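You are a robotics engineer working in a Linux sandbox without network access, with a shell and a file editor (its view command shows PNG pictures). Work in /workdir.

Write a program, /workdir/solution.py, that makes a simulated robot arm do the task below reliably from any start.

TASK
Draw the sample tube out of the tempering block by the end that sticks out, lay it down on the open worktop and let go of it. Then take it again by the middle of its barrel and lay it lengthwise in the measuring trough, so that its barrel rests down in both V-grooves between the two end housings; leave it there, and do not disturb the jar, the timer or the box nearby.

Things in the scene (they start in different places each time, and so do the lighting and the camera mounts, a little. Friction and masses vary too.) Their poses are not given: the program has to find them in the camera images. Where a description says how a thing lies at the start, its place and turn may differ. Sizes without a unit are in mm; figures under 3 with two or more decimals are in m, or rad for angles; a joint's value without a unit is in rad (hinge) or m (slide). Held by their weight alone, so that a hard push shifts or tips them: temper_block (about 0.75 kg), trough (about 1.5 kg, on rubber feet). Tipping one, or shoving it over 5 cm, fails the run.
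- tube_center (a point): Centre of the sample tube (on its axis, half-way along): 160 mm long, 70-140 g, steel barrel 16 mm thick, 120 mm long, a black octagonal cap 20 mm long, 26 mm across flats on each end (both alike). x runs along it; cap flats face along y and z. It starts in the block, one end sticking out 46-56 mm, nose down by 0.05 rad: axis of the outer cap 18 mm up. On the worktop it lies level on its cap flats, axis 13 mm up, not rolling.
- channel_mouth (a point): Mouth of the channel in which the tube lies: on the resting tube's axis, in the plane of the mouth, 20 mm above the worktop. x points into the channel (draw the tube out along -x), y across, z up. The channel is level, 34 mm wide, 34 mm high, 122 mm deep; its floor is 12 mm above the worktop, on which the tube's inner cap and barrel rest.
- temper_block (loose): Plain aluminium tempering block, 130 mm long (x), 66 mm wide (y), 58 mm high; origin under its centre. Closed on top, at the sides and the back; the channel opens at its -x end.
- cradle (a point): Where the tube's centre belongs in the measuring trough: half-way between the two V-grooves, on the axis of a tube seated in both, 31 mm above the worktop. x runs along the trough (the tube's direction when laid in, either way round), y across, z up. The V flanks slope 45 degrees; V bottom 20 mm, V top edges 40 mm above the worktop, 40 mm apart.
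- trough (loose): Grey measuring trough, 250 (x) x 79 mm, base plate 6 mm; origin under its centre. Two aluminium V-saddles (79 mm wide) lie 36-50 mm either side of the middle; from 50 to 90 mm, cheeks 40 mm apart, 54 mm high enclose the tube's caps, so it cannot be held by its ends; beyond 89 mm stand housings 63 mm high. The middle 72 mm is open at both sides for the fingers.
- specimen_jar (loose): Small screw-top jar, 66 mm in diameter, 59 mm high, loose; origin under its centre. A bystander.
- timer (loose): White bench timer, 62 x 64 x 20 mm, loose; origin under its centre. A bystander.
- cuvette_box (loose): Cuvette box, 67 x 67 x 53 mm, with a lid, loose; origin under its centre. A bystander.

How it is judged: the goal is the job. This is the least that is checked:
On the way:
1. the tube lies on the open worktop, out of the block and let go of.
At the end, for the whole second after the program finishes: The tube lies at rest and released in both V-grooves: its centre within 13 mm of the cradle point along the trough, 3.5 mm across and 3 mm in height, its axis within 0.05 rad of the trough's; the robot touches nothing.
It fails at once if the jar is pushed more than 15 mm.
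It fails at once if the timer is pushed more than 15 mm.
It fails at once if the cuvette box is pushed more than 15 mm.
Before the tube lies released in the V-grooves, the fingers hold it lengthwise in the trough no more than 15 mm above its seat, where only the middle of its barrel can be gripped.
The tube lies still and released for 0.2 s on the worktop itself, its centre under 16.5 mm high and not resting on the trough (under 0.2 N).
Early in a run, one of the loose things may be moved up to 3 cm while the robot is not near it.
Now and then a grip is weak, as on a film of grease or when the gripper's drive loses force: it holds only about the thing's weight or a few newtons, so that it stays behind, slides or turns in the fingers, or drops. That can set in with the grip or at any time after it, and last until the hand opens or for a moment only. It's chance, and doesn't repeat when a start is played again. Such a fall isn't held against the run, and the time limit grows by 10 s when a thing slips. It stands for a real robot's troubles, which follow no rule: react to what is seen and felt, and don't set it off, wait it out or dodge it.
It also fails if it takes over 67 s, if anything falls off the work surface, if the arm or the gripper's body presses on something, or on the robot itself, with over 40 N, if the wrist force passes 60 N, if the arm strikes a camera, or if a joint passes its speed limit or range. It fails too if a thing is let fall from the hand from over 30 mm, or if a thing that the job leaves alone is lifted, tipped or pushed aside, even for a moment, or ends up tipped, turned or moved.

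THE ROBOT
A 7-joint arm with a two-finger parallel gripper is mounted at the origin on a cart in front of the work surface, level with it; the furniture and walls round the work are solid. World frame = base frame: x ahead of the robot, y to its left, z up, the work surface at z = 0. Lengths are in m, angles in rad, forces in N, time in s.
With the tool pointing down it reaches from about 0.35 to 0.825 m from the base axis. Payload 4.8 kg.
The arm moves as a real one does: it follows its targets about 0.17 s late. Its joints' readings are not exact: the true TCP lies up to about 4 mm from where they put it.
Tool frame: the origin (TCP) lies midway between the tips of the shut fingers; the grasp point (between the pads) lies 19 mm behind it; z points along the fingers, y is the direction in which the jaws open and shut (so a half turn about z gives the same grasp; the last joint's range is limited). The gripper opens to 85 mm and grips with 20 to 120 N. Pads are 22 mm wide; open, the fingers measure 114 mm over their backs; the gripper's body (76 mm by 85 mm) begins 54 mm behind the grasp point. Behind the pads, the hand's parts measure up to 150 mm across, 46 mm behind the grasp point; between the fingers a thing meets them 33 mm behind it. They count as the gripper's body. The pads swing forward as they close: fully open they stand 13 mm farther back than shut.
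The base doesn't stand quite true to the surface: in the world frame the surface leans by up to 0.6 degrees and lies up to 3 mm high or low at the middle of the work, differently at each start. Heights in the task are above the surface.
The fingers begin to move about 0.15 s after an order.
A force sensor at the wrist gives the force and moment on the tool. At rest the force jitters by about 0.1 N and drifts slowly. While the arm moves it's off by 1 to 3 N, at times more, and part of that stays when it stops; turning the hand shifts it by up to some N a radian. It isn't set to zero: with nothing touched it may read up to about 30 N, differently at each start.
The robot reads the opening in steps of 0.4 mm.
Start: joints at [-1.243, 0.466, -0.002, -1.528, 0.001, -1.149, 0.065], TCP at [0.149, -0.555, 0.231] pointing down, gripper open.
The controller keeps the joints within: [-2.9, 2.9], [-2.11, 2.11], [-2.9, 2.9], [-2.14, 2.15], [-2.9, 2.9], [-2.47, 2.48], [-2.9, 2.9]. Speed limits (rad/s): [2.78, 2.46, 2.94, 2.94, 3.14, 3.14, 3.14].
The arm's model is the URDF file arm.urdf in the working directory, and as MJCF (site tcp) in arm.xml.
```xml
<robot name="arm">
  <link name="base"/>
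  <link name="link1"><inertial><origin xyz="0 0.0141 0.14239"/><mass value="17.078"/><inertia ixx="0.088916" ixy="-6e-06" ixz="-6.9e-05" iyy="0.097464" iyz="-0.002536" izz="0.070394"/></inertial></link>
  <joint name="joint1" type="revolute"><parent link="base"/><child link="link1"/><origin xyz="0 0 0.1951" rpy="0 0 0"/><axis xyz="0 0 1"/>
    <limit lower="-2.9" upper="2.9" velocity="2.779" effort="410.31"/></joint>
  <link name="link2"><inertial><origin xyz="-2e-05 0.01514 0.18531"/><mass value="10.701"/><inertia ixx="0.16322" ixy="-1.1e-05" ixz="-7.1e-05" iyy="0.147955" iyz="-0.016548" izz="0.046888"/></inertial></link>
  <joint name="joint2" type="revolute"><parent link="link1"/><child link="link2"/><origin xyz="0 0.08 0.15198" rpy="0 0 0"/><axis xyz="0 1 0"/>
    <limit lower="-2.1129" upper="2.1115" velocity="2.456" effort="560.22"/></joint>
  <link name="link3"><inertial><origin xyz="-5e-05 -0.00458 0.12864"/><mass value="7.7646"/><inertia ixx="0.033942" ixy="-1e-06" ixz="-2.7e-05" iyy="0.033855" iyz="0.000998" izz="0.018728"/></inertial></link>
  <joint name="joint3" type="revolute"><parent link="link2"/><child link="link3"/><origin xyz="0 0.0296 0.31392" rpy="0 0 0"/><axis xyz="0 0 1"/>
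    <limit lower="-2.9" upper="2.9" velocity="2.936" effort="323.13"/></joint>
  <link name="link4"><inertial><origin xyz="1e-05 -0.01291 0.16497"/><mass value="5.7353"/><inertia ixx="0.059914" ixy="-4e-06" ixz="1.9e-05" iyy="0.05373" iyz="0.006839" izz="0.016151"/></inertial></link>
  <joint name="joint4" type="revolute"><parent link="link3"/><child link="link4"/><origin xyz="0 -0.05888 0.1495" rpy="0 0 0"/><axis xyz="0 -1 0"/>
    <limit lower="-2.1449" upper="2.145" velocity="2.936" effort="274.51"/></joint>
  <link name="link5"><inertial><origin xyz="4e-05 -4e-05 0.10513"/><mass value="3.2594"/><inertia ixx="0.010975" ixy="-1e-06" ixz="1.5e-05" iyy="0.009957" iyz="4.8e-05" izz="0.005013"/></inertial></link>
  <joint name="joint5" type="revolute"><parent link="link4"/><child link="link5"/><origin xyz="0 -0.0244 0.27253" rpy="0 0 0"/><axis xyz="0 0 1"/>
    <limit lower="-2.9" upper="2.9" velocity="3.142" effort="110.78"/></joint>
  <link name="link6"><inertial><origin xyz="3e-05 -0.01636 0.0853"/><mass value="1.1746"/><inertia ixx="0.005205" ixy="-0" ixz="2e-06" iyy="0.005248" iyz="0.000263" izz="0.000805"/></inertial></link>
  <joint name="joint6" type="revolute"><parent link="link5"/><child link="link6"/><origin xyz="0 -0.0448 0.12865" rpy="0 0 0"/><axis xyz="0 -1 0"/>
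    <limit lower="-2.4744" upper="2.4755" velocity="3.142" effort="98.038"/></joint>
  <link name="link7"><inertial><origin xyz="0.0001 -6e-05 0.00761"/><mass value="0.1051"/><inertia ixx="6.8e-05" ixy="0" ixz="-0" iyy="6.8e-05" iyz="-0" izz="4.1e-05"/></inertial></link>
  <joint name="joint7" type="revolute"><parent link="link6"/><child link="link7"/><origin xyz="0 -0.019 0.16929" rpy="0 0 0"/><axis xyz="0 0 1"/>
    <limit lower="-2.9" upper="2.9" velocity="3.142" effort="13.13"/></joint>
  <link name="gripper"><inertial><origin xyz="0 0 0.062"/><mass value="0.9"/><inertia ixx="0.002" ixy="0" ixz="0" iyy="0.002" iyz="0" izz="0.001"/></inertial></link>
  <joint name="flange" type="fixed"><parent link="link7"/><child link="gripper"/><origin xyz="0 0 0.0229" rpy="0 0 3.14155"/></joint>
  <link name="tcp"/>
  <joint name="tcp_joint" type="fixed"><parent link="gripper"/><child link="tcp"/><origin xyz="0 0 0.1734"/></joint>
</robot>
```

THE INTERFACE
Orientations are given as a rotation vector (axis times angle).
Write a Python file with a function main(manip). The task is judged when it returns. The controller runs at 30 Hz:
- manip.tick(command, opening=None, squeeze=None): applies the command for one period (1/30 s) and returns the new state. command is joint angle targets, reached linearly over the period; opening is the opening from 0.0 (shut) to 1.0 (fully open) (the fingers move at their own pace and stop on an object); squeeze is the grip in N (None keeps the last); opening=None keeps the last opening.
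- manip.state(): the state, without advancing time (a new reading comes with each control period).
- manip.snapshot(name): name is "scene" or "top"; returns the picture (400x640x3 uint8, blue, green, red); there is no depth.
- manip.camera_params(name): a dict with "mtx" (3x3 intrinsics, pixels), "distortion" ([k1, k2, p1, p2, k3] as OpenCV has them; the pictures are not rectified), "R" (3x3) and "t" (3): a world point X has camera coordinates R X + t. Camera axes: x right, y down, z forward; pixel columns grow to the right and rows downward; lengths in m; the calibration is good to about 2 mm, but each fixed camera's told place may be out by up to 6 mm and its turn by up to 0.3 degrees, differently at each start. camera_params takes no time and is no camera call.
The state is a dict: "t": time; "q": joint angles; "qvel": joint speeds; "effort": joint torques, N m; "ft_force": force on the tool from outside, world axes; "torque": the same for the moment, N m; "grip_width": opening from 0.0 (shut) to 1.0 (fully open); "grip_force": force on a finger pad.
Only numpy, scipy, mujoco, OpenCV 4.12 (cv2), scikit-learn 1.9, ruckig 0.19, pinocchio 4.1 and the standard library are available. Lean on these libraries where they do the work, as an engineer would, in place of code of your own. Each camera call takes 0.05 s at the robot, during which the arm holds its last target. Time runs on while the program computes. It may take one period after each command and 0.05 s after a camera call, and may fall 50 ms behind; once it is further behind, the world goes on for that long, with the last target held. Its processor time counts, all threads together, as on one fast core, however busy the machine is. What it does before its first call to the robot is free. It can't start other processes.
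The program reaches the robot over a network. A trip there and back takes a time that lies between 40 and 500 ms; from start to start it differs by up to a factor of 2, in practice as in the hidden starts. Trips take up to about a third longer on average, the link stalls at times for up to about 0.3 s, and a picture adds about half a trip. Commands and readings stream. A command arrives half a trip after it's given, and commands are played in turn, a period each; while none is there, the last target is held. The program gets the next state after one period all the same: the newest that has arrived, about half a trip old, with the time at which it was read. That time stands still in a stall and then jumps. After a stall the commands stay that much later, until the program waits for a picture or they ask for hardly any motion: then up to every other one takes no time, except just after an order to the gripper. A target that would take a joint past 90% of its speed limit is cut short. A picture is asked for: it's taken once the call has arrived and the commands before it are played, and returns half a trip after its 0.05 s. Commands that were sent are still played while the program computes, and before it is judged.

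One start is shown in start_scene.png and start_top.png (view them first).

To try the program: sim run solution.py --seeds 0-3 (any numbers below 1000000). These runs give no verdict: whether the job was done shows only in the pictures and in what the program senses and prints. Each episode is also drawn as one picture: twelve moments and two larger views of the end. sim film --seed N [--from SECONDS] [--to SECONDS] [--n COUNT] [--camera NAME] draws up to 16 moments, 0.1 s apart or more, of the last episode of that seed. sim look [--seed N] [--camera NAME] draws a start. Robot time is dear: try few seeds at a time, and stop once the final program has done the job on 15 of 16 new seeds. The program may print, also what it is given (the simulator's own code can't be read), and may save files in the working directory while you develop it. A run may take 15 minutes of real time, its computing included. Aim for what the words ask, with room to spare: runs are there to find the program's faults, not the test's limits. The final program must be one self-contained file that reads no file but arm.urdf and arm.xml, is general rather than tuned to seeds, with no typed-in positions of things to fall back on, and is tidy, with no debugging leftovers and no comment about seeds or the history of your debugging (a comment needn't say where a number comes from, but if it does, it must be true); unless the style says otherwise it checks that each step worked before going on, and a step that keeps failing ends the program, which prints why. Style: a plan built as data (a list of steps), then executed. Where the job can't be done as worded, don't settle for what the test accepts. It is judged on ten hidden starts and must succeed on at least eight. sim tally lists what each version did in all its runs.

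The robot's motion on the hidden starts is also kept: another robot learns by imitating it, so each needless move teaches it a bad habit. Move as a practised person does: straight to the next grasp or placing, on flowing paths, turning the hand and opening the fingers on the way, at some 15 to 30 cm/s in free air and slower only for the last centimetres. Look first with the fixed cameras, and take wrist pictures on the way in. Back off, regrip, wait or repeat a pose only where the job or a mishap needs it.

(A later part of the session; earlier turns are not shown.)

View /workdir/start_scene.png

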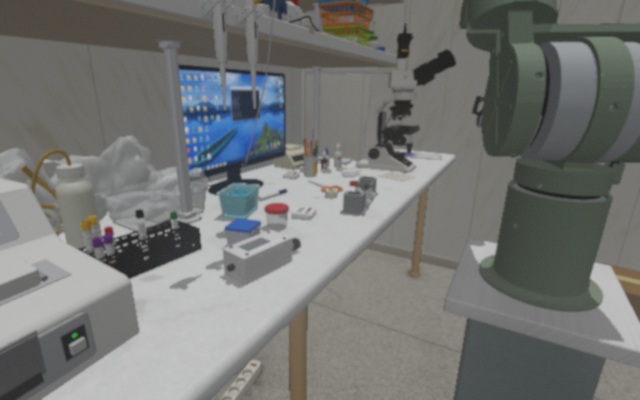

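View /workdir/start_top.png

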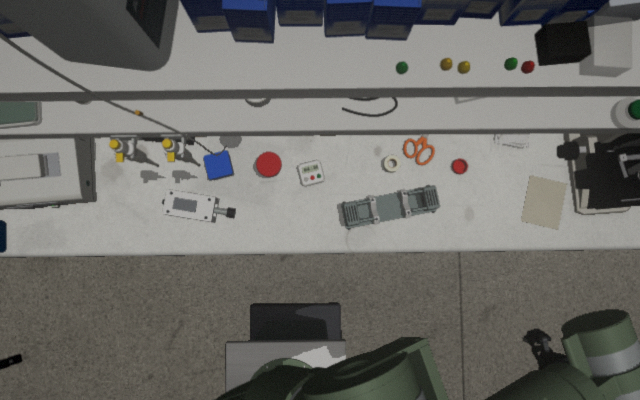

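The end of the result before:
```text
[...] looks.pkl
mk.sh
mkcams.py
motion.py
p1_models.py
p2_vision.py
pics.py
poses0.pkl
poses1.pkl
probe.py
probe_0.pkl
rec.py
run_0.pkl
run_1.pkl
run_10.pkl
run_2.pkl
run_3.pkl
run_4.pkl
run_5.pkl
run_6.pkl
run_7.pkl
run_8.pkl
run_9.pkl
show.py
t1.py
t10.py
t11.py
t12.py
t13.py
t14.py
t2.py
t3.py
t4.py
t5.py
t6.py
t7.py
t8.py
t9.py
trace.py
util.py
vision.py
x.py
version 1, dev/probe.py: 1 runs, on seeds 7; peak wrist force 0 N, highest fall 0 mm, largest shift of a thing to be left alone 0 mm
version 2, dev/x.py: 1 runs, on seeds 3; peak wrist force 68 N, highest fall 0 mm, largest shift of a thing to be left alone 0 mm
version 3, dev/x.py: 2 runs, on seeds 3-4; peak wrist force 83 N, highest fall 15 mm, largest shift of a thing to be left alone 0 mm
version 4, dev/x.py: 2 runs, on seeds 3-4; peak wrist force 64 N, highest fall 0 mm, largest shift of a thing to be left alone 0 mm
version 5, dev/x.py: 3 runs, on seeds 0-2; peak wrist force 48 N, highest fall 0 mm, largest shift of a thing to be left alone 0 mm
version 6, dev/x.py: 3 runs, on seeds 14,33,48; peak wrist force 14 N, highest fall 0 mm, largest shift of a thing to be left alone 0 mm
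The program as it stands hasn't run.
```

```bash
cd /workdir && cat dev/trace.py dev/rec.py dev/show.py dev/t10.py dev/t14.py dev/util.py; python dev/show.py 10 12.5 16 1
```

```text

np.set_printoptions(precision=1,suppress=True,linewidth=200)
JOB=[]
_init=Job.__init__
def _i(s,m): _init(s,m); JOB.append(s)
Job.__init__=_i
_fit=Picture.fit
def _f(s,look,pose,*a,**k):
    r=_fit(s,look,pose,*a,**k)
    import sys; who=sys._getframe(1).f_code.co_name
    if r[0]<.55 and who in('locate',) and len(look)>40 and r[0]>.3: print(f'   trough {r[0]:.2f}')
    if who in('calibrate','grip_barrel') or (who=='follow_block' and k): print(f'   fit {who} {r[0]:.2f}',(r[1]-pose)[:4]*1000)
    return r
Picture.fit=_f
_sh=Picture.shift_of
def _s(s,*a,**k):
    r=_sh(s,*a,**k); print(f'   shift {r[0]:.2f}',r[1]*1000); return r
Picture.shift_of=_s
_so=Arm.set_offset
def _o(s,o): print('   offset',o*1000); _so(s,o)
Arm.set_offset=_o
_sv=Bench.survey
def _v(s,*p):
    old=dict(s.places); _sv(s,*p)
    for n in old:
        if np.abs((s.places[n]-old[n])*[1,1,.1]).max()>.002: print('   moved',n,(s.places[n]-old[n])*1000)
Bench.survey=_v
_ff=Bench.find_free_tube
def _t(s,*a,**k):
    r=_ff(s,*a,**k)
    if r[1] is not None: print(f'   free tube {r[0]:.2f}',r[1]*1000,s.in_frame('trough',along(r[1],-.07))*1000)
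    return r
Bench.find_free_tube=_t
_mv=Arm.move
def _l(s,*a,**k):
    r=_mv(s,*a,**k)
    if k.get('feeling'): print('   touch',r,f"t={s.state['t']:.1f} cmd",round(s.pose[2]*1000,1))
    return r
Arm.move=_l
_ld=Job.lay_down
def _d(s,*a): _ld(s,*a); s.spot=s.bench.tube
Job.lay_down=_d
_mv2=Arm.move
def _inj(s,legs,gap=None,holding=None,feeling=0):
    if holding and INJECT.get(holding):
        dist=INJECT.pop(holding); start=s.pose.copy(); tick=s.tick
        def t2(pose=None,gap=None,squeeze=None):
            nonlocal dist
            if dist is not None and np.linalg.norm((s.pose-start)[:2])>dist: dist=None; t2.n=0; print('   INJECT',s.state['t'])
            if dist is None:
                t2.n+=1; gap={1:s.gap()+.008,7:0.}.get(t2.n,gap)
            tick(pose,gap,squeeze)
        s.tick=t2
        try: return _mv2(s,legs,gap,holding,feeling=feeling) if 0 else _mv2(s,legs,gap=gap,holding=holding,feeling=feeling)
        finally: del s.tick
    return _mv2(s,legs,gap=gap,holding=holding,feeling=feeling)
Arm.move=_inj
_m0=main
def main(manip):
    _m0(manip); j=JOB[0]; arm=j.arm; print(f"   end t={arm.state['t']:.1f}")
    G=[(l[3]['t'],l[3]['grip_force'],l[3]['grip_width']) for l in manip.log]; W=[g for k,g in enumerate(G[:-3]) if .1<g[2]<.34 and all(x[1]<15 and abs(x[2]-g[2])<.03 for x in G[k:k+3])]
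    if W: print(f'   WEAK {W[0][0]:.1f}-{W[-1][0]:.1f}')
    if TOUCH>1:
        j.bench.tube=j.bench.resting(place_of(j.bench.tube)); j.bench.tube[2]=.033; j.reach_for_middle(); arm.settle(); arm.close(20,BARREL_WIDTHS,''); f=arm.unloaded[2]; F=[]
        for k in range(110):
            arm.tick(changed(arm.pose,z=-.0015/30)); F.append(arm.state['ft_force'][2]-f)
            if F[-1]>42: break
        print('   PRESS',np.array(F[::6]),arm.state['grip_force']); arm.tick(gap=.036); arm.opened(.036); arm.move([Leg(aloft(arm.pose,.09),.15)])
    if TOUCH and j.laid and j.bench.in_trough(j.bench.tube):
        p=along(j.spot,-.07); p[4]=0
        arm.move([Leg(aloft(p,.09),.3,.02),Leg(changed(p,z=.002),.1)],gap=0); arm.wait_for(lambda:False,.6); f=arm.state['ft_force'][2]
        for k in range(250):
            arm.tick(changed(arm.pose,z=-.002/30))
            if arm.state['ft_force'][2]-f>2.5: print('   TABLE at',(arm.felt_pose()[2]-HOLD_DEPTH)*1000); break
        arm.move([Leg(changed(arm.pose,z=.01),.1)]) if 0 else [arm.tick(changed(arm.pose,z=.0005)) for _ in range(10)]

class Rec:
    def __init__(s,m): s.m=m; s.log=[]; s.pics=[]
    def tick(s,q,opening=None,squeeze=None):
        st=s.m.tick(q,opening=opening,squeeze=squeeze); s.log.append((np.array(q),opening,squeeze,st)); return st
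    def state(s): return s.m.state()
    def camera_params(s,n): return s.m.camera_params(n)
    def snapshot(s,n):
        im=s.m.snapshot(n); s.pics.append((n,im,s.m.camera_params(n),s.m.state(),len(s.log))); return im
_main=main
def main(manip):
    import pickle,os
    r=Rec(manip)
    try: _main(r)
    finally:
        k=0
        while True:
            try: f=open(f'dev/run_{k}.pkl','xb'); break
            except FileExistsError: k+=1
        pickle.dump((r.log,r.pics),f); f.close(); print('saved',k)
import sys,pickle; sys.path.insert(0,'dev')
import numpy as np,cv2,mujoco
m=mujoco.MjModel.from_xml_path('arm.xml');D=mujoco.MjData(m)
def fk(q): D.qpos[:]=q; mujoco.mj_kinematics(m,D); return D.site_xpos[0].copy()
if __name__=='__main__':
    log,pics=pickle.load(open(f'dev/run_{sys.argv[1]}.pkl','rb'))
    a,b,k=(float(x) for x in sys.argv[2:5])
    np.set_printoptions(precision=2,suppress=True,linewidth=200)
    for i,(q,o,sq,s) in enumerate(log):
        if a<=s['t']<=b and (i%int(k)==0 or o is not None): print(i,f"{s['t']:.2f}",(fk(q)*1000).round(1),(fk(s['q'])*1000).round(1),s['ft_force'],(s['torque']*1000).round(0),f"{s['grip_width']*85:.1f} {s['grip_force']:.0f}",o if o is not None else '')
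# planning and kinematics on every layout, without the simulator
import sys,pickle,time; sys.path.insert(0,'.')
import solution
from solution import *
np.set_printoptions(precision=3,suppress=True,linewidth=200)
B=pickle.load(open('dev/benches.pkl','rb')); L=pickle.load(open('dev/looks.pkl','rb'))
class M:
    def __init__(s,p): s.p=p; s.q=np.array([-1.243, 0.466, -0.002, -1.528, 0.001, -1.149, 0.065]); s.t=0; s.g=1; s.Q=[]; s.w=.024
    def camera_params(s,n): return s.p
    def state(s): return dict(t=s.t,q=s.q,qvel=np.zeros(7),ft_force=np.zeros(3),torque=np.zeros(3),grip_width=s.g,grip_force=40)
    def tick(s,q,opening=None,squeeze=None):
        s.q=q.copy(); s.t+=1/30; s.Q.append(s.q)
        if opening is not None: s.g=max(opening,s.w/.085)
        return s.state()
rooms=[]
_c=solution.clearest
def cl(options,clearance,what,**k):
    n=[0]
    def f(o): n[0]+=1; return clearance(o)
    o=_c(options,f,what,**k); rooms.append(f"{what.split()[0]}:{clearance(o)*1000:.0f}({n[0]})"); return o
solution.clearest=cl
rng=np.random.default_rng(0)
for s,(pl,tube,front) in B.items():
    if len(sys.argv)>1 and str(s) not in sys.argv[1:]: continue
    m=M(L[s][1]); j=Job(m); b=j.bench; b.places,b.tube,b.front=dict(pl),tube,front; rooms.clear(); t=time.process_time()
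    try:
        j.reach_for_cap(); j.grip_cap(); g=j.arm.pose; j.draw_out_and_lay_down(); spot=b.tube; j.arm.tick(gap=GAP); j.slide_to_middle(); m.w=.014; j.arm.close(20,BARREL_WIDTHS,'')
        j.in_hand=np.r_[.07,0,0,0,-j.arm.pose[4],0]
        try: j.lay_in_trough()
        except Mishap: pass
        roll=j.arm.pose[5]; j.release(); j.go_and_view(b.tube)
    except Stuck as e: print(s,'STUCK',e,rooms); continue
    dt=time.process_time()-t; Q=np.array(m.Q); shelf=1;pip=1
    for q in Q[::3]:
        P=np.vstack([carried(hull([(u,y,v) for y in(-33,0,30,60,90,128) for u,v in ring(50)],1)[0][0],j.arm.link_pose('link6',q)),carried(post(58,(-150,-50,0,50,85),1)[0][0],j.arm.link_pose('link5',q))])
        shelf=min(shelf,np.maximum(.606-P[:,0],.468-P[:,2]).min()); pip=min(pip,np.maximum(.57-P[:,0],.14-P[:,1]).min())
    print(s,f"T={m.t:.1f} cpu={dt:.2f} q3={Q[:,2].min():.2f} q4={Q[:,3].min():.3f} v={np.abs(np.diff(Q,axis=0)).max()*30:.2f} shelf={shelf*1e3:.0f} pip={pip*1e3:.0f} roll={g[5]:.2f},{roll:.2f}",' '.join(rooms[1:]),spot[[0,1,3]],j.arm.pose[:2])
import sys,pickle,time; sys.path.insert(0,'.')
from solution import *
np.set_printoptions(precision=3,suppress=True,linewidth=200)
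class M:
    def __init__(s,p,st): s.p=p; s.s=st
    def camera_params(s,n): return s.p
    def state(s): return s.s
for k in map(int,sys.argv[1:]):
    log,pics=pickle.load(open(f'dev/run_{k}.pkl','rb')); T=[p for p in pics if p[0]=='top']; b=Bench()
    for i,p in enumerate(T):
        m=M(p[2],p[3]); arm=Arm(m); pic=Picture(Camera(m,'top'),p[1],arm.bodies(p[3]['q'])); b.survey(pic)
        if arm.pose[2]>.12:
            t=time.process_time(); f=b.find_free_tube(pic); t=time.process_time()-t; s=b.find_stored_tube(pic); print(k,i,round(f[0],2),f[1],round(s[0],2),round(b.sticking_out(s[1]),3),round(t,2))
import numpy as np, cv2, pickle
def proj(p,X):
    X=np.asarray(X,float); c=X@p['R'].T+p['t']; u=c[...,:2]/c[...,2:]
    r2=(u**2).sum(-1,keepdims=True); u=u*(1+p['distortion'][0]*r2)
    return u*p['mtx'][0,0]+p['mtx'][:2,2]
def back(p,uv,z):
    n=cv2.undistortPoints(np.array(uv,float).reshape(-1,1,2),p['mtx'],p['distortion']).reshape(-1,2)
    d=np.c_[n,np.ones(len(n))]@p['R']; C=-p['R'].T@p['t']
    return C+d*((z-C[2])/d[:,2])[:,None]
def ortho(img,p,c,yaw,z,L,W,res):
    u,v=np.meshgrid(np.arange(-L/2,L/2,res)+res/2,-(np.arange(-W/2,W/2,res)+res/2))
    X=np.stack([c[0]+u*np.cos(yaw)-v*np.sin(yaw),c[1]+u*np.sin(yaw)+v*np.cos(yaw),0*u+z],-1)
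    m=proj(p,X).astype(np.float32)
    return cv2.remap(img,m[...,0],m[...,1],cv2.INTER_CUBIC)
343 12.53 [465.2  19.3  66.3] [462.7  41.8  28. ] [-6.66 -0.01 -5.16] [ 132. -102.  -10.] 14.9 22 
344 12.56 [465.1  12.8  70.8] [463.5  41.1  34.5] [-5.15  1.73 -4.13] [ 162. -110.   -9.] 14.9 22 
345 12.59 [464.9   5.5  74.6] [464.3  39.6  41.1] [-5.1   2.62 -3.84] [ 168. -108.   -8.] 14.9 22 
346 12.62 [464.7  -2.5  77.6] [465.1  37.1  47.8] [-5.33  2.07 -3.32] [ 162. -100.  -10.] 15.2 17 
347 12.66 [464.5 -11.1  79.8] [465.8  33.6  54.3] [-5.22  1.18 -3.25] [ 151. -103.   -6.] 15.6 8 
348 12.69 [464.3 -20.2  81.3] [466.5  29.1  60.4] [-5.1   2.39 -2.63] [ 137. -100.   -9.] 15.6 7 
349 12.72 [464.1 -29.4  82.1] [467.1  23.8  66.1] [-5.24  2.05 -2.52] [139. -99.  -5.] 14.9 24 
350 12.75 [463.9 -38.7  82.5] [467.6  19.3  70. ] [-4.1   2.33 -2.56] [129. -82. -10.] 14.9 24 
351 12.79 [463.6 -48.1  82.6] [468.4  10.8  75.7] [-6.55  1.23 -2.85] [128. -84. -12.] 14.9 24 
352 12.82 [463.4 -57.4  82.6] [469.    5.2  78.7] [-4.29  0.95 -3.26] [122. -87. -12.] 14.9 24 
353 12.86 [463.2 -66.7  82.6] [469.9  -4.8  82.6] [-5.57  1.95 -3.03] [ 115. -104.  -12.] 14.9 24 
354 12.89 [463.  -76.   82.6] [470.6 -13.5  84.9] [-4.49  0.33 -2.95] [101. -99.  -8.] 14.9 24 
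355 12.93 [462.8 -85.4  82.6] [470.9 -22.4  86.5] [-5.26 -0.3  -1.46] [ 101. -130.   -9.] 14.9 24 
356 12.96 [462.6 -94.7  82.6] [470.8 -31.7  87.4] [-5.08  0.75 -2.01] [  84. -118.   -9.] 14.9 24 
357 12.99 [ 462.3 -104.    82.6] [470.1 -41.2  87.7] [-5.03  1.02 -2.62] [  87. -110.  -15.] 14.9 24 
358 13.03 [ 462.1 -113.3   82.6] [469.  -50.8  87.7] [-4.63 -0.03 -1.24] [ 86. -94. -14.] 14.9 24 
359 13.05 [ 461.9 -122.6   82.6] [468.1 -58.   87.6] [-5.4   1.58 -1.23] [  80. -115.  -12.] 14.9 24 
360 13.09 [ 461.7 -132.    82.6] [466.2 -69.9  87.5] [-3.83  0.22 -1.42] [  72. -114.  -16.] 14.9 24 
361 13.12 [ 461.5 -141.3   82.6] [464.7 -79.3  87.4] [-4.29  0.4  -0.81] [ 64. -74. -15.] 14.9 24 
362 13.16 [ 461.3 -150.6   82.6] [463.7 -88.8  87.5] [-6.81  1.49 -1.94] [ 75. -70. -28.] 14.9 24 
363 13.19 [ 461.1 -159.9   82.6] [463.  -98.2  87.7] [-7.89  0.75 -3.61] [ 76. -77. -28.] 14.9 24 
364 13.22 [ 460.8 -169.3   82.6] [ 462.6 -107.5   88. ] [-6.64 -0.49 -3.12] [ 74. -72. -20.] 14.9 24 
365 13.26 [ 460.6 -178.6   82.6] [ 462.5 -116.9   88.2] [-6.97  0.38 -3.19] [ 65. -91. -16.] 14.9 24 
366 13.29 [ 460.4 -187.9   82.6] [ 462.5 -126.3   88.5] [-6.26  1.8  -2.88] [ 66. -91. -12.] 14.9 24 
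367 13.32 [ 460.2 -197.2   82.6] [ 462.6 -135.7   88.6] [-4.83  2.48 -2.27] [ 66. -94. -16.] 14.9 24 
368 13.36 [ 460.  -206.6   82.6] [ 462.7 -145.1   88.7] [-6.19  1.77 -1.07] [ 63. -97. -25.] 14.9 24 
369 13.39 [ 459.8 -215.9   82.6] [ 462.9 -154.5   88.7] [-4.8  -1.19 -1.93] [ 57. -93. -22.] 14.9 24 
370 13.43 [ 459.5 -225.2   82.6] [ 463.1 -163.9   88.7] [-4.39  0.1  -2.33] [ 67. -87. -19.] 14.9 24 
371 13.46 [ 459.3 -234.5   82.6] [ 463.4 -173.3   88.7] [-6.18  1.53 -2.69] [ 71. -85. -24.] 14.9 24 
372 13.49 [ 459.1 -243.8   82.6] [ 463.9 -182.8   88.7] [-7.   -1.12 -2.68] [ 70. -80. -21.] 14.9 24 
373 13.53 [ 458.9 -253.2   82.6] [ 464.3 -192.3   88.7] [-7.42 -0.87 -2.94] [  55. -143.  -19.] 14.9 24 
374 13.56 [ 458.7 -262.5   82.6] [ 464.2 -201.7   88.7] [-7.6   0.69 -2.77] [ 60. -98. -20.] 14.9 24 
375 13.59 [ 458.5 -271.8   82.6] [ 463.8 -211.    88.6] [-6.77  0.35 -2.94] [ 70. -86. -23.] 14.9 24 
376 13.62 [ 458.3 -281.1   82.6] [ 463.5 -220.4   88.6] [-5.6   0.27 -2.58] [ 67. -87. -28.] 14.9 24 
377 13.66 [ 458.  -290.5   82.6] [ 463.3 -229.7   88.7] [-5.2   0.56 -1.14] [ 72. -88. -29.] 14.9 24 
378 13.69 [ 457.8 -299.8   82.6] [ 463.1 -239.1   88.7] [-4.7   0.91 -2.15] [ 58. -81. -26.] 14.9 24 
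379 13.72 [ 457.6 -309.1   82.6] [ 462.9 -248.4   88.7] [-4.34  1.13 -2.83] [ 62. -86. -32.] 14.9 24 
380 13.76 [ 457.4 -318.4   82.6] [ 462.7 -257.8   88.8] [-4.79  0.65 -2.23] [ 61. -88. -28.] 14.9 24 
381 13.79 [ 457.2 -327.8   82.6] [ 462.5 -267.1   88.8] [-4.06 -1.33 -3.28] [ 60. -77. -25.] 14.9 24 
382 13.82 [ 457.  -337.    82.6] [ 462.4 -276.4   88.8] [-5.42 -0.32 -2.95] [ 64. -81. -25.] 14.9 24 
383 13.86 [ 456.8 -346.    82.6] [ 462.3 -285.6   88.9] [-5.65  1.29 -1.31] [ 63. -84. -28.] 14.9 24 
384 13.89 [ 456.6 -354.6   82.6] [ 462.1 -294.9   88.9] [-5.81 -0.16 -2.95] [ 66. -81. -30.] 14.9 24 
385 13.93 [ 456.4 -362.7   82.6] [ 462.  -304.1   88.9] [-6.33  0.46 -4.42] [ 56. -87. -22.] 14.9 24 
386 13.96 [ 456.2 -369.9   82.6] [ 461.8 -313.4   88.9] [-5.42  0.26 -2.37] [ 64. -83. -29.] 14.9 24 
387 13.99 [ 456.1 -376.4   82.6] [ 461.7 -322.7   89. ] [-5.77 -1.06 -2.25] [ 46. -77. -35.] 14.9 24 
388 14.03 [ 455.9 -382.1   82.6] [ 461.5 -331.8   89. ] [-4.99 -0.25 -2.05] [ 41. -83. -29.] 14.9 24 
389 14.06 [ 455.8 -387.    82.6] [ 461.3 -340.7   88.9] [-5.93 -0.01 -1.78] [ 28. -79. -28.] 14.9 24 
390 14.09 [ 455.7 -391.2   82.5] [ 461.2 -349.2   88.9] [-6.09 -0.57 -2.67] [ 13. -84. -31.] 14.9 24 
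391 14.12 [ 455.6 -394.6   82.3] [ 461.  -357.2   88.7] [-6.41 -1.53 -0.4 ] [ 13. -82. -30.] 14.9 24 
392 14.16 [ 455.6 -397.2   82. ] [ 460.8 -364.6   88.5] [-6.78 -0.02 -2.94] [ -2. -77. -36.] 14.9 24 
393 14.19 [ 455.5 -399.    81.5] [ 460.6 -371.4   88.3] [-6.36  0.37 -2.8 ] [  4. -84. -39.] 14.9 24 
394 14.22 [ 455.5 -400.1   80.7] [ 460.4 -377.3   88. ] [-6.49  0.33 -2.34] [ -7. -80. -37.] 14.9 24 
395 14.26 [ 455.5 -400.7   79.8] [ 460.2 -382.5   87.7] [-5.66 -0.83 -2.88] [ -3. -73. -36.] 14.9 24 
396 14.29 [ 455.5 -400.9   78.6] [ 460.  -387.    87.3] [-5.85 -0.29 -1.51] [ -2. -84. -38.] 14.9 24 
397 14.32 [ 455.5 -400.9   77.2] [ 459.8 -390.8   86.7] [-6.61  0.66 -1.93] [ -4. -84. -33.] 14.9 24 
398 14.36 [ 455.5 -400.9   75.5] [ 459.5 -393.7   85.9] [-6.26  0.1  -2.5 ] [ -4. -80. -37.] 14.9 24 
399 14.39 [ 455.5 -400.9   73.7] [ 459.1 -396.    84.9] [-5.58  0.17 -3.06] [ -2. -85. -38.] 14.9 24 
400 14.43 [ 455.5 -400.9   71.6] [ 458.6 -397.5   83.7] [-5.83 -0.08 -2.41] [ -4. -98. -38.] 14.9 24 
401 14.46 [ 455.5 -400.9   69.4] [ 457.9 -398.3   82.3] [-6.51 -0.89 -2.2 ] [ 11. -97. -47.] 14.9 24 
402 14.49 [ 455.5 -400.9   67.2] [ 457.  -398.4   80.7] [-6.23 -0.33 -1.97] [ 20. -88. -42.] 14.9 24 
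403 14.53 [ 455.5 -400.9   64.8] [ 456.1 -398.3   79. ] [-6.49  0.04 -3.15] [ 42. -94. -40.] 14.9 24 
404 14.56 [ 455.5 -400.9   62.5] [ 455.6 -398.3   77.4] [-6.73  0.3  -2.4 ] [ 94. -20. -38.] 14.9 24 
405 14.59 [ 455.5 -400.9   60.2] [ 456.  -398.8   75.8] [-6.42  0.2  -1.99] [ 59. -72. -36.] 14.9 24 
406 14.62 [ 455.5 -400.9   57.8] [ 456.8 -399.4   74.1] [-5.12  0.27 -2.56] [ 51. -90. -38.] 14.9 24 
407 14.66 [ 455.5 -400.9   55.5] [ 457.5 -400.    72.2] [-5.61 -0.3  -2.32] [ 45. -95. -41.] 14.9 24 
408 14.69 [ 455.5 -400.9   53.2] [ 458.  -400.5   70.2] [-5.31  0.65 -2.63] [ 54. -91. -36.] 14.9 24 
409 14.72 [ 455.5 -400.9   50.8] [ 458.5 -401.    68. ] [-5.43  1.38 -3.32] [ 55. -86. -42.] 14.9 24 
410 14.76 [ 455.5 -400.9   48.5] [ 459.  -401.5   65.7] [-5.59  0.4  -3.65] [ 61. -77. -36.] 14.9 24 
411 14.79 [ 455.5 -400.9   46.2] [ 459.4 -401.9   63.3] [-5.88  1.25 -3.28] [ 55. -83. -35.] 14.9 24 
412 14.82 [ 455.5 -400.9   43.8] [ 459.7 -402.3   60.9] [-4.89  0.9  -2.69] [  32. -115.  -33.] 14.9 24 
413 14.86 [ 455.5 -400.9   41.6] [ 459.6 -402.4   58.2] [-5.87  0.86 -2.26] [  38. -110.  -36.] 14.9 24 
414 14.89 [ 455.5 -400.9   39.5] [ 459.3 -402.2   55.4] [-5.25  0.43 -3.06] [  46. -103.  -38.] 14.9 24 
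415 14.93 [ 455.5 -400.9   37.5] [ 458.7 -401.9   52.5] [-6.16  0.45 -3.4 ] [ 49. -95. -42.] 14.9 24 
416 14.96 [ 455.5 -400.9   35.8] [ 458.  -401.4   49.6] [-6.12 -0.47 -2.02] [ 56. -81. -37.] 14.9 24 
417 14.99 [ 455.5 -400.9   34.2] [ 457.3 -401.    46.8] [-5.5  -0.67 -2.31] [ 62. -77. -34.] 14.9 24 
418 15.03 [ 455.5 -400.9   32.9] [ 456.8 -400.6   44.1] [-6.26 -0.35 -3.18] [ 51. -76. -37.] 14.9 24 
419 15.06 [ 455.5 -400.9   31.9] [ 456.3 -400.3   41.6] [-7.04 -0.28 -3.12] [ 61. -74. -37.] 14.9 24 
420 15.09 [ 455.5 -400.9   31. ] [ 456.  -400.1   39.4] [-6.82  0.01 -3.27] [ 64. -85. -36.] 14.9 24 
421 15.12 [ 455.5 -400.9   30.4] [ 455.9 -399.9   37.3] [-6.03 -0.28 -3.14] [ 59. -83. -36.] 14.9 24 
422 15.15 [ 455.5 -400.9   29.9] [ 455.8 -399.9   36. ] [-5.88  0.13 -3.36] [ 59. -79. -42.] 14.9 24 
423 15.19 [ 455.5 -400.9   29.5] [ 455.7 -399.8   34. ] [-4.91  0.24 -2.35] [ 53. -81. -33.] 14.9 24 
424 15.22 [ 455.5 -400.9   29.1] [ 455.7 -399.8   32.6] [-5.33  0.66 -2.4 ] [ 56. -85. -38.] 14.9 24 
425 15.26 [ 455.5 -400.9   28.7] [ 455.7 -399.7   31.6] [-6.15  0.61 -1.91] [ 53.   6. -66.] 14.9 25 
426 15.29 [ 455.5 -400.9   28.3] [ 455.7 -399.7   30.7] [-7.06  0.69 -0.69] [  21.  195. -119.] 14.9 25 
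427 15.32 [ 455.5 -400.9   30.7] [ 455.6 -399.8   30.2] [-7.49  2.03 -0.41] [  86.  325. -153.] 14.9 25 
428 15.36 [ 455.5 -400.9   30.7] [ 455.5 -400.    29.7] [-8.76  2.07  0.71] [ 173.  519. -206.] 14.9 25 0.4235294117647058
429 15.39 [ 455.5 -400.9   30.7] [ 455.4 -400.2   29.4] [-9.44  2.31  1.52] [ 219.  625. -234.] 14.9 25 
430 15.43 [ 455.5 -400.9   30.7] [ 455.3 -400.2   29.3] [-9.39  2.26  1.66] [ 178.  603. -223.] 14.9 25 
431 15.46 [ 455.5 -400.9   30.7] [ 455.3 -400.3   29.3] [-9.13  2.06  1.88] [ 164.  560. -203.] 14.9 25 
432 15.49 [ 455.5 -400.9   30.7] [ 455.2 -400.3   29.3] [-9.19  2.32  1.98] [ 218.  589. -221.] 14.9 25 
433 15.52 [ 455.5 -400.9   30.7] [ 455.2 -400.3   29.3] [-9.34  2.32  2.04] [ 211.  595. -225.] 14.9 25 
434 15.56 [ 455.5 -400.9   30.7] [ 455.3 -400.3   29.3] [-5.93  0.3  -1.72] [ 58. -94. -33.] 19.3 0 
435 15.59 [ 455.5 -400.9   30.7] [ 455.3 -400.4   29.3] [-5.96  0.09 -1.75] [ 48. -83. -35.] 24.1 0 
436 15.62 [ 455.5 -400.9   30.7] [ 455.3 -400.4   29.3] [-5.87  0.15 -1.65] [ 50. -95. -30.] 29.3 0 
437 15.66 [ 455.5 -400.9   30.7] [ 455.2 -400.4   29.3] [-5.72  0.29 -1.61] [ 46. -88. -33.] 34.2 0 
438 15.69 [ 455.5 -400.9   30.7] [ 455.2 -400.4   29.3] [-5.82  0.24 -1.66] [ 44. -93. -40.] 35.6 0 
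439 15.72 [ 455.5 -400.9   30.9] [ 455.2 -400.5   29.3] [-5.89  0.27 -1.68] [ 44. -97. -35.] 36.0 0 
440 15.76 [ 455.5 -400.9   31.5] [ 455.2 -400.5   29.3] [-5.79  0.18 -1.67] [ 47. -98. -39.] 36.0 0 
441 15.79 [ 455.5 -400.9   32.6] [ 455.2 -400.5   29.3] [-5.89  0.16 -1.79] [ 44. -91. -31.] 36.0 0 
442 15.82 [ 455.5 -400.9   34.5] [ 455.2 -400.5   29.3] [-5.86  0.21 -1.76] [ 46. -92. -44.] 36.0 0 
443 15.86 [ 455.5 -400.9   37.1] [ 455.2 -400.5   29.3] [-5.85  0.15 -1.71] [ 48. -95. -36.] 36.0 0 
444 15.89 [ 455.5 -400.9   40.5] [ 455.2 -400.5   29.3] [-5.91  0.09 -1.81] [ 48. -95. -28.] 36.0 0 
445 15.93 [ 455.5 -400.9   44.5] [ 455.3 -400.5   29.4] [-6.08  0.21 -2.26] [ 52. -89. -38.] 36.0 0 
446 15.96 [ 455.5 -400.9   49. ] [ 455.4 -400.7   29.8] [-6.09  0.22 -2.35] [ 50. -83. -35.] 36.0 0 
447 15.99 [ 455.5 -400.9   53.8] [ 455.4 -400.7   30.7] [-5.37 -0.08 -2.63] [  23. -133.  -38.] 36.0 0
```

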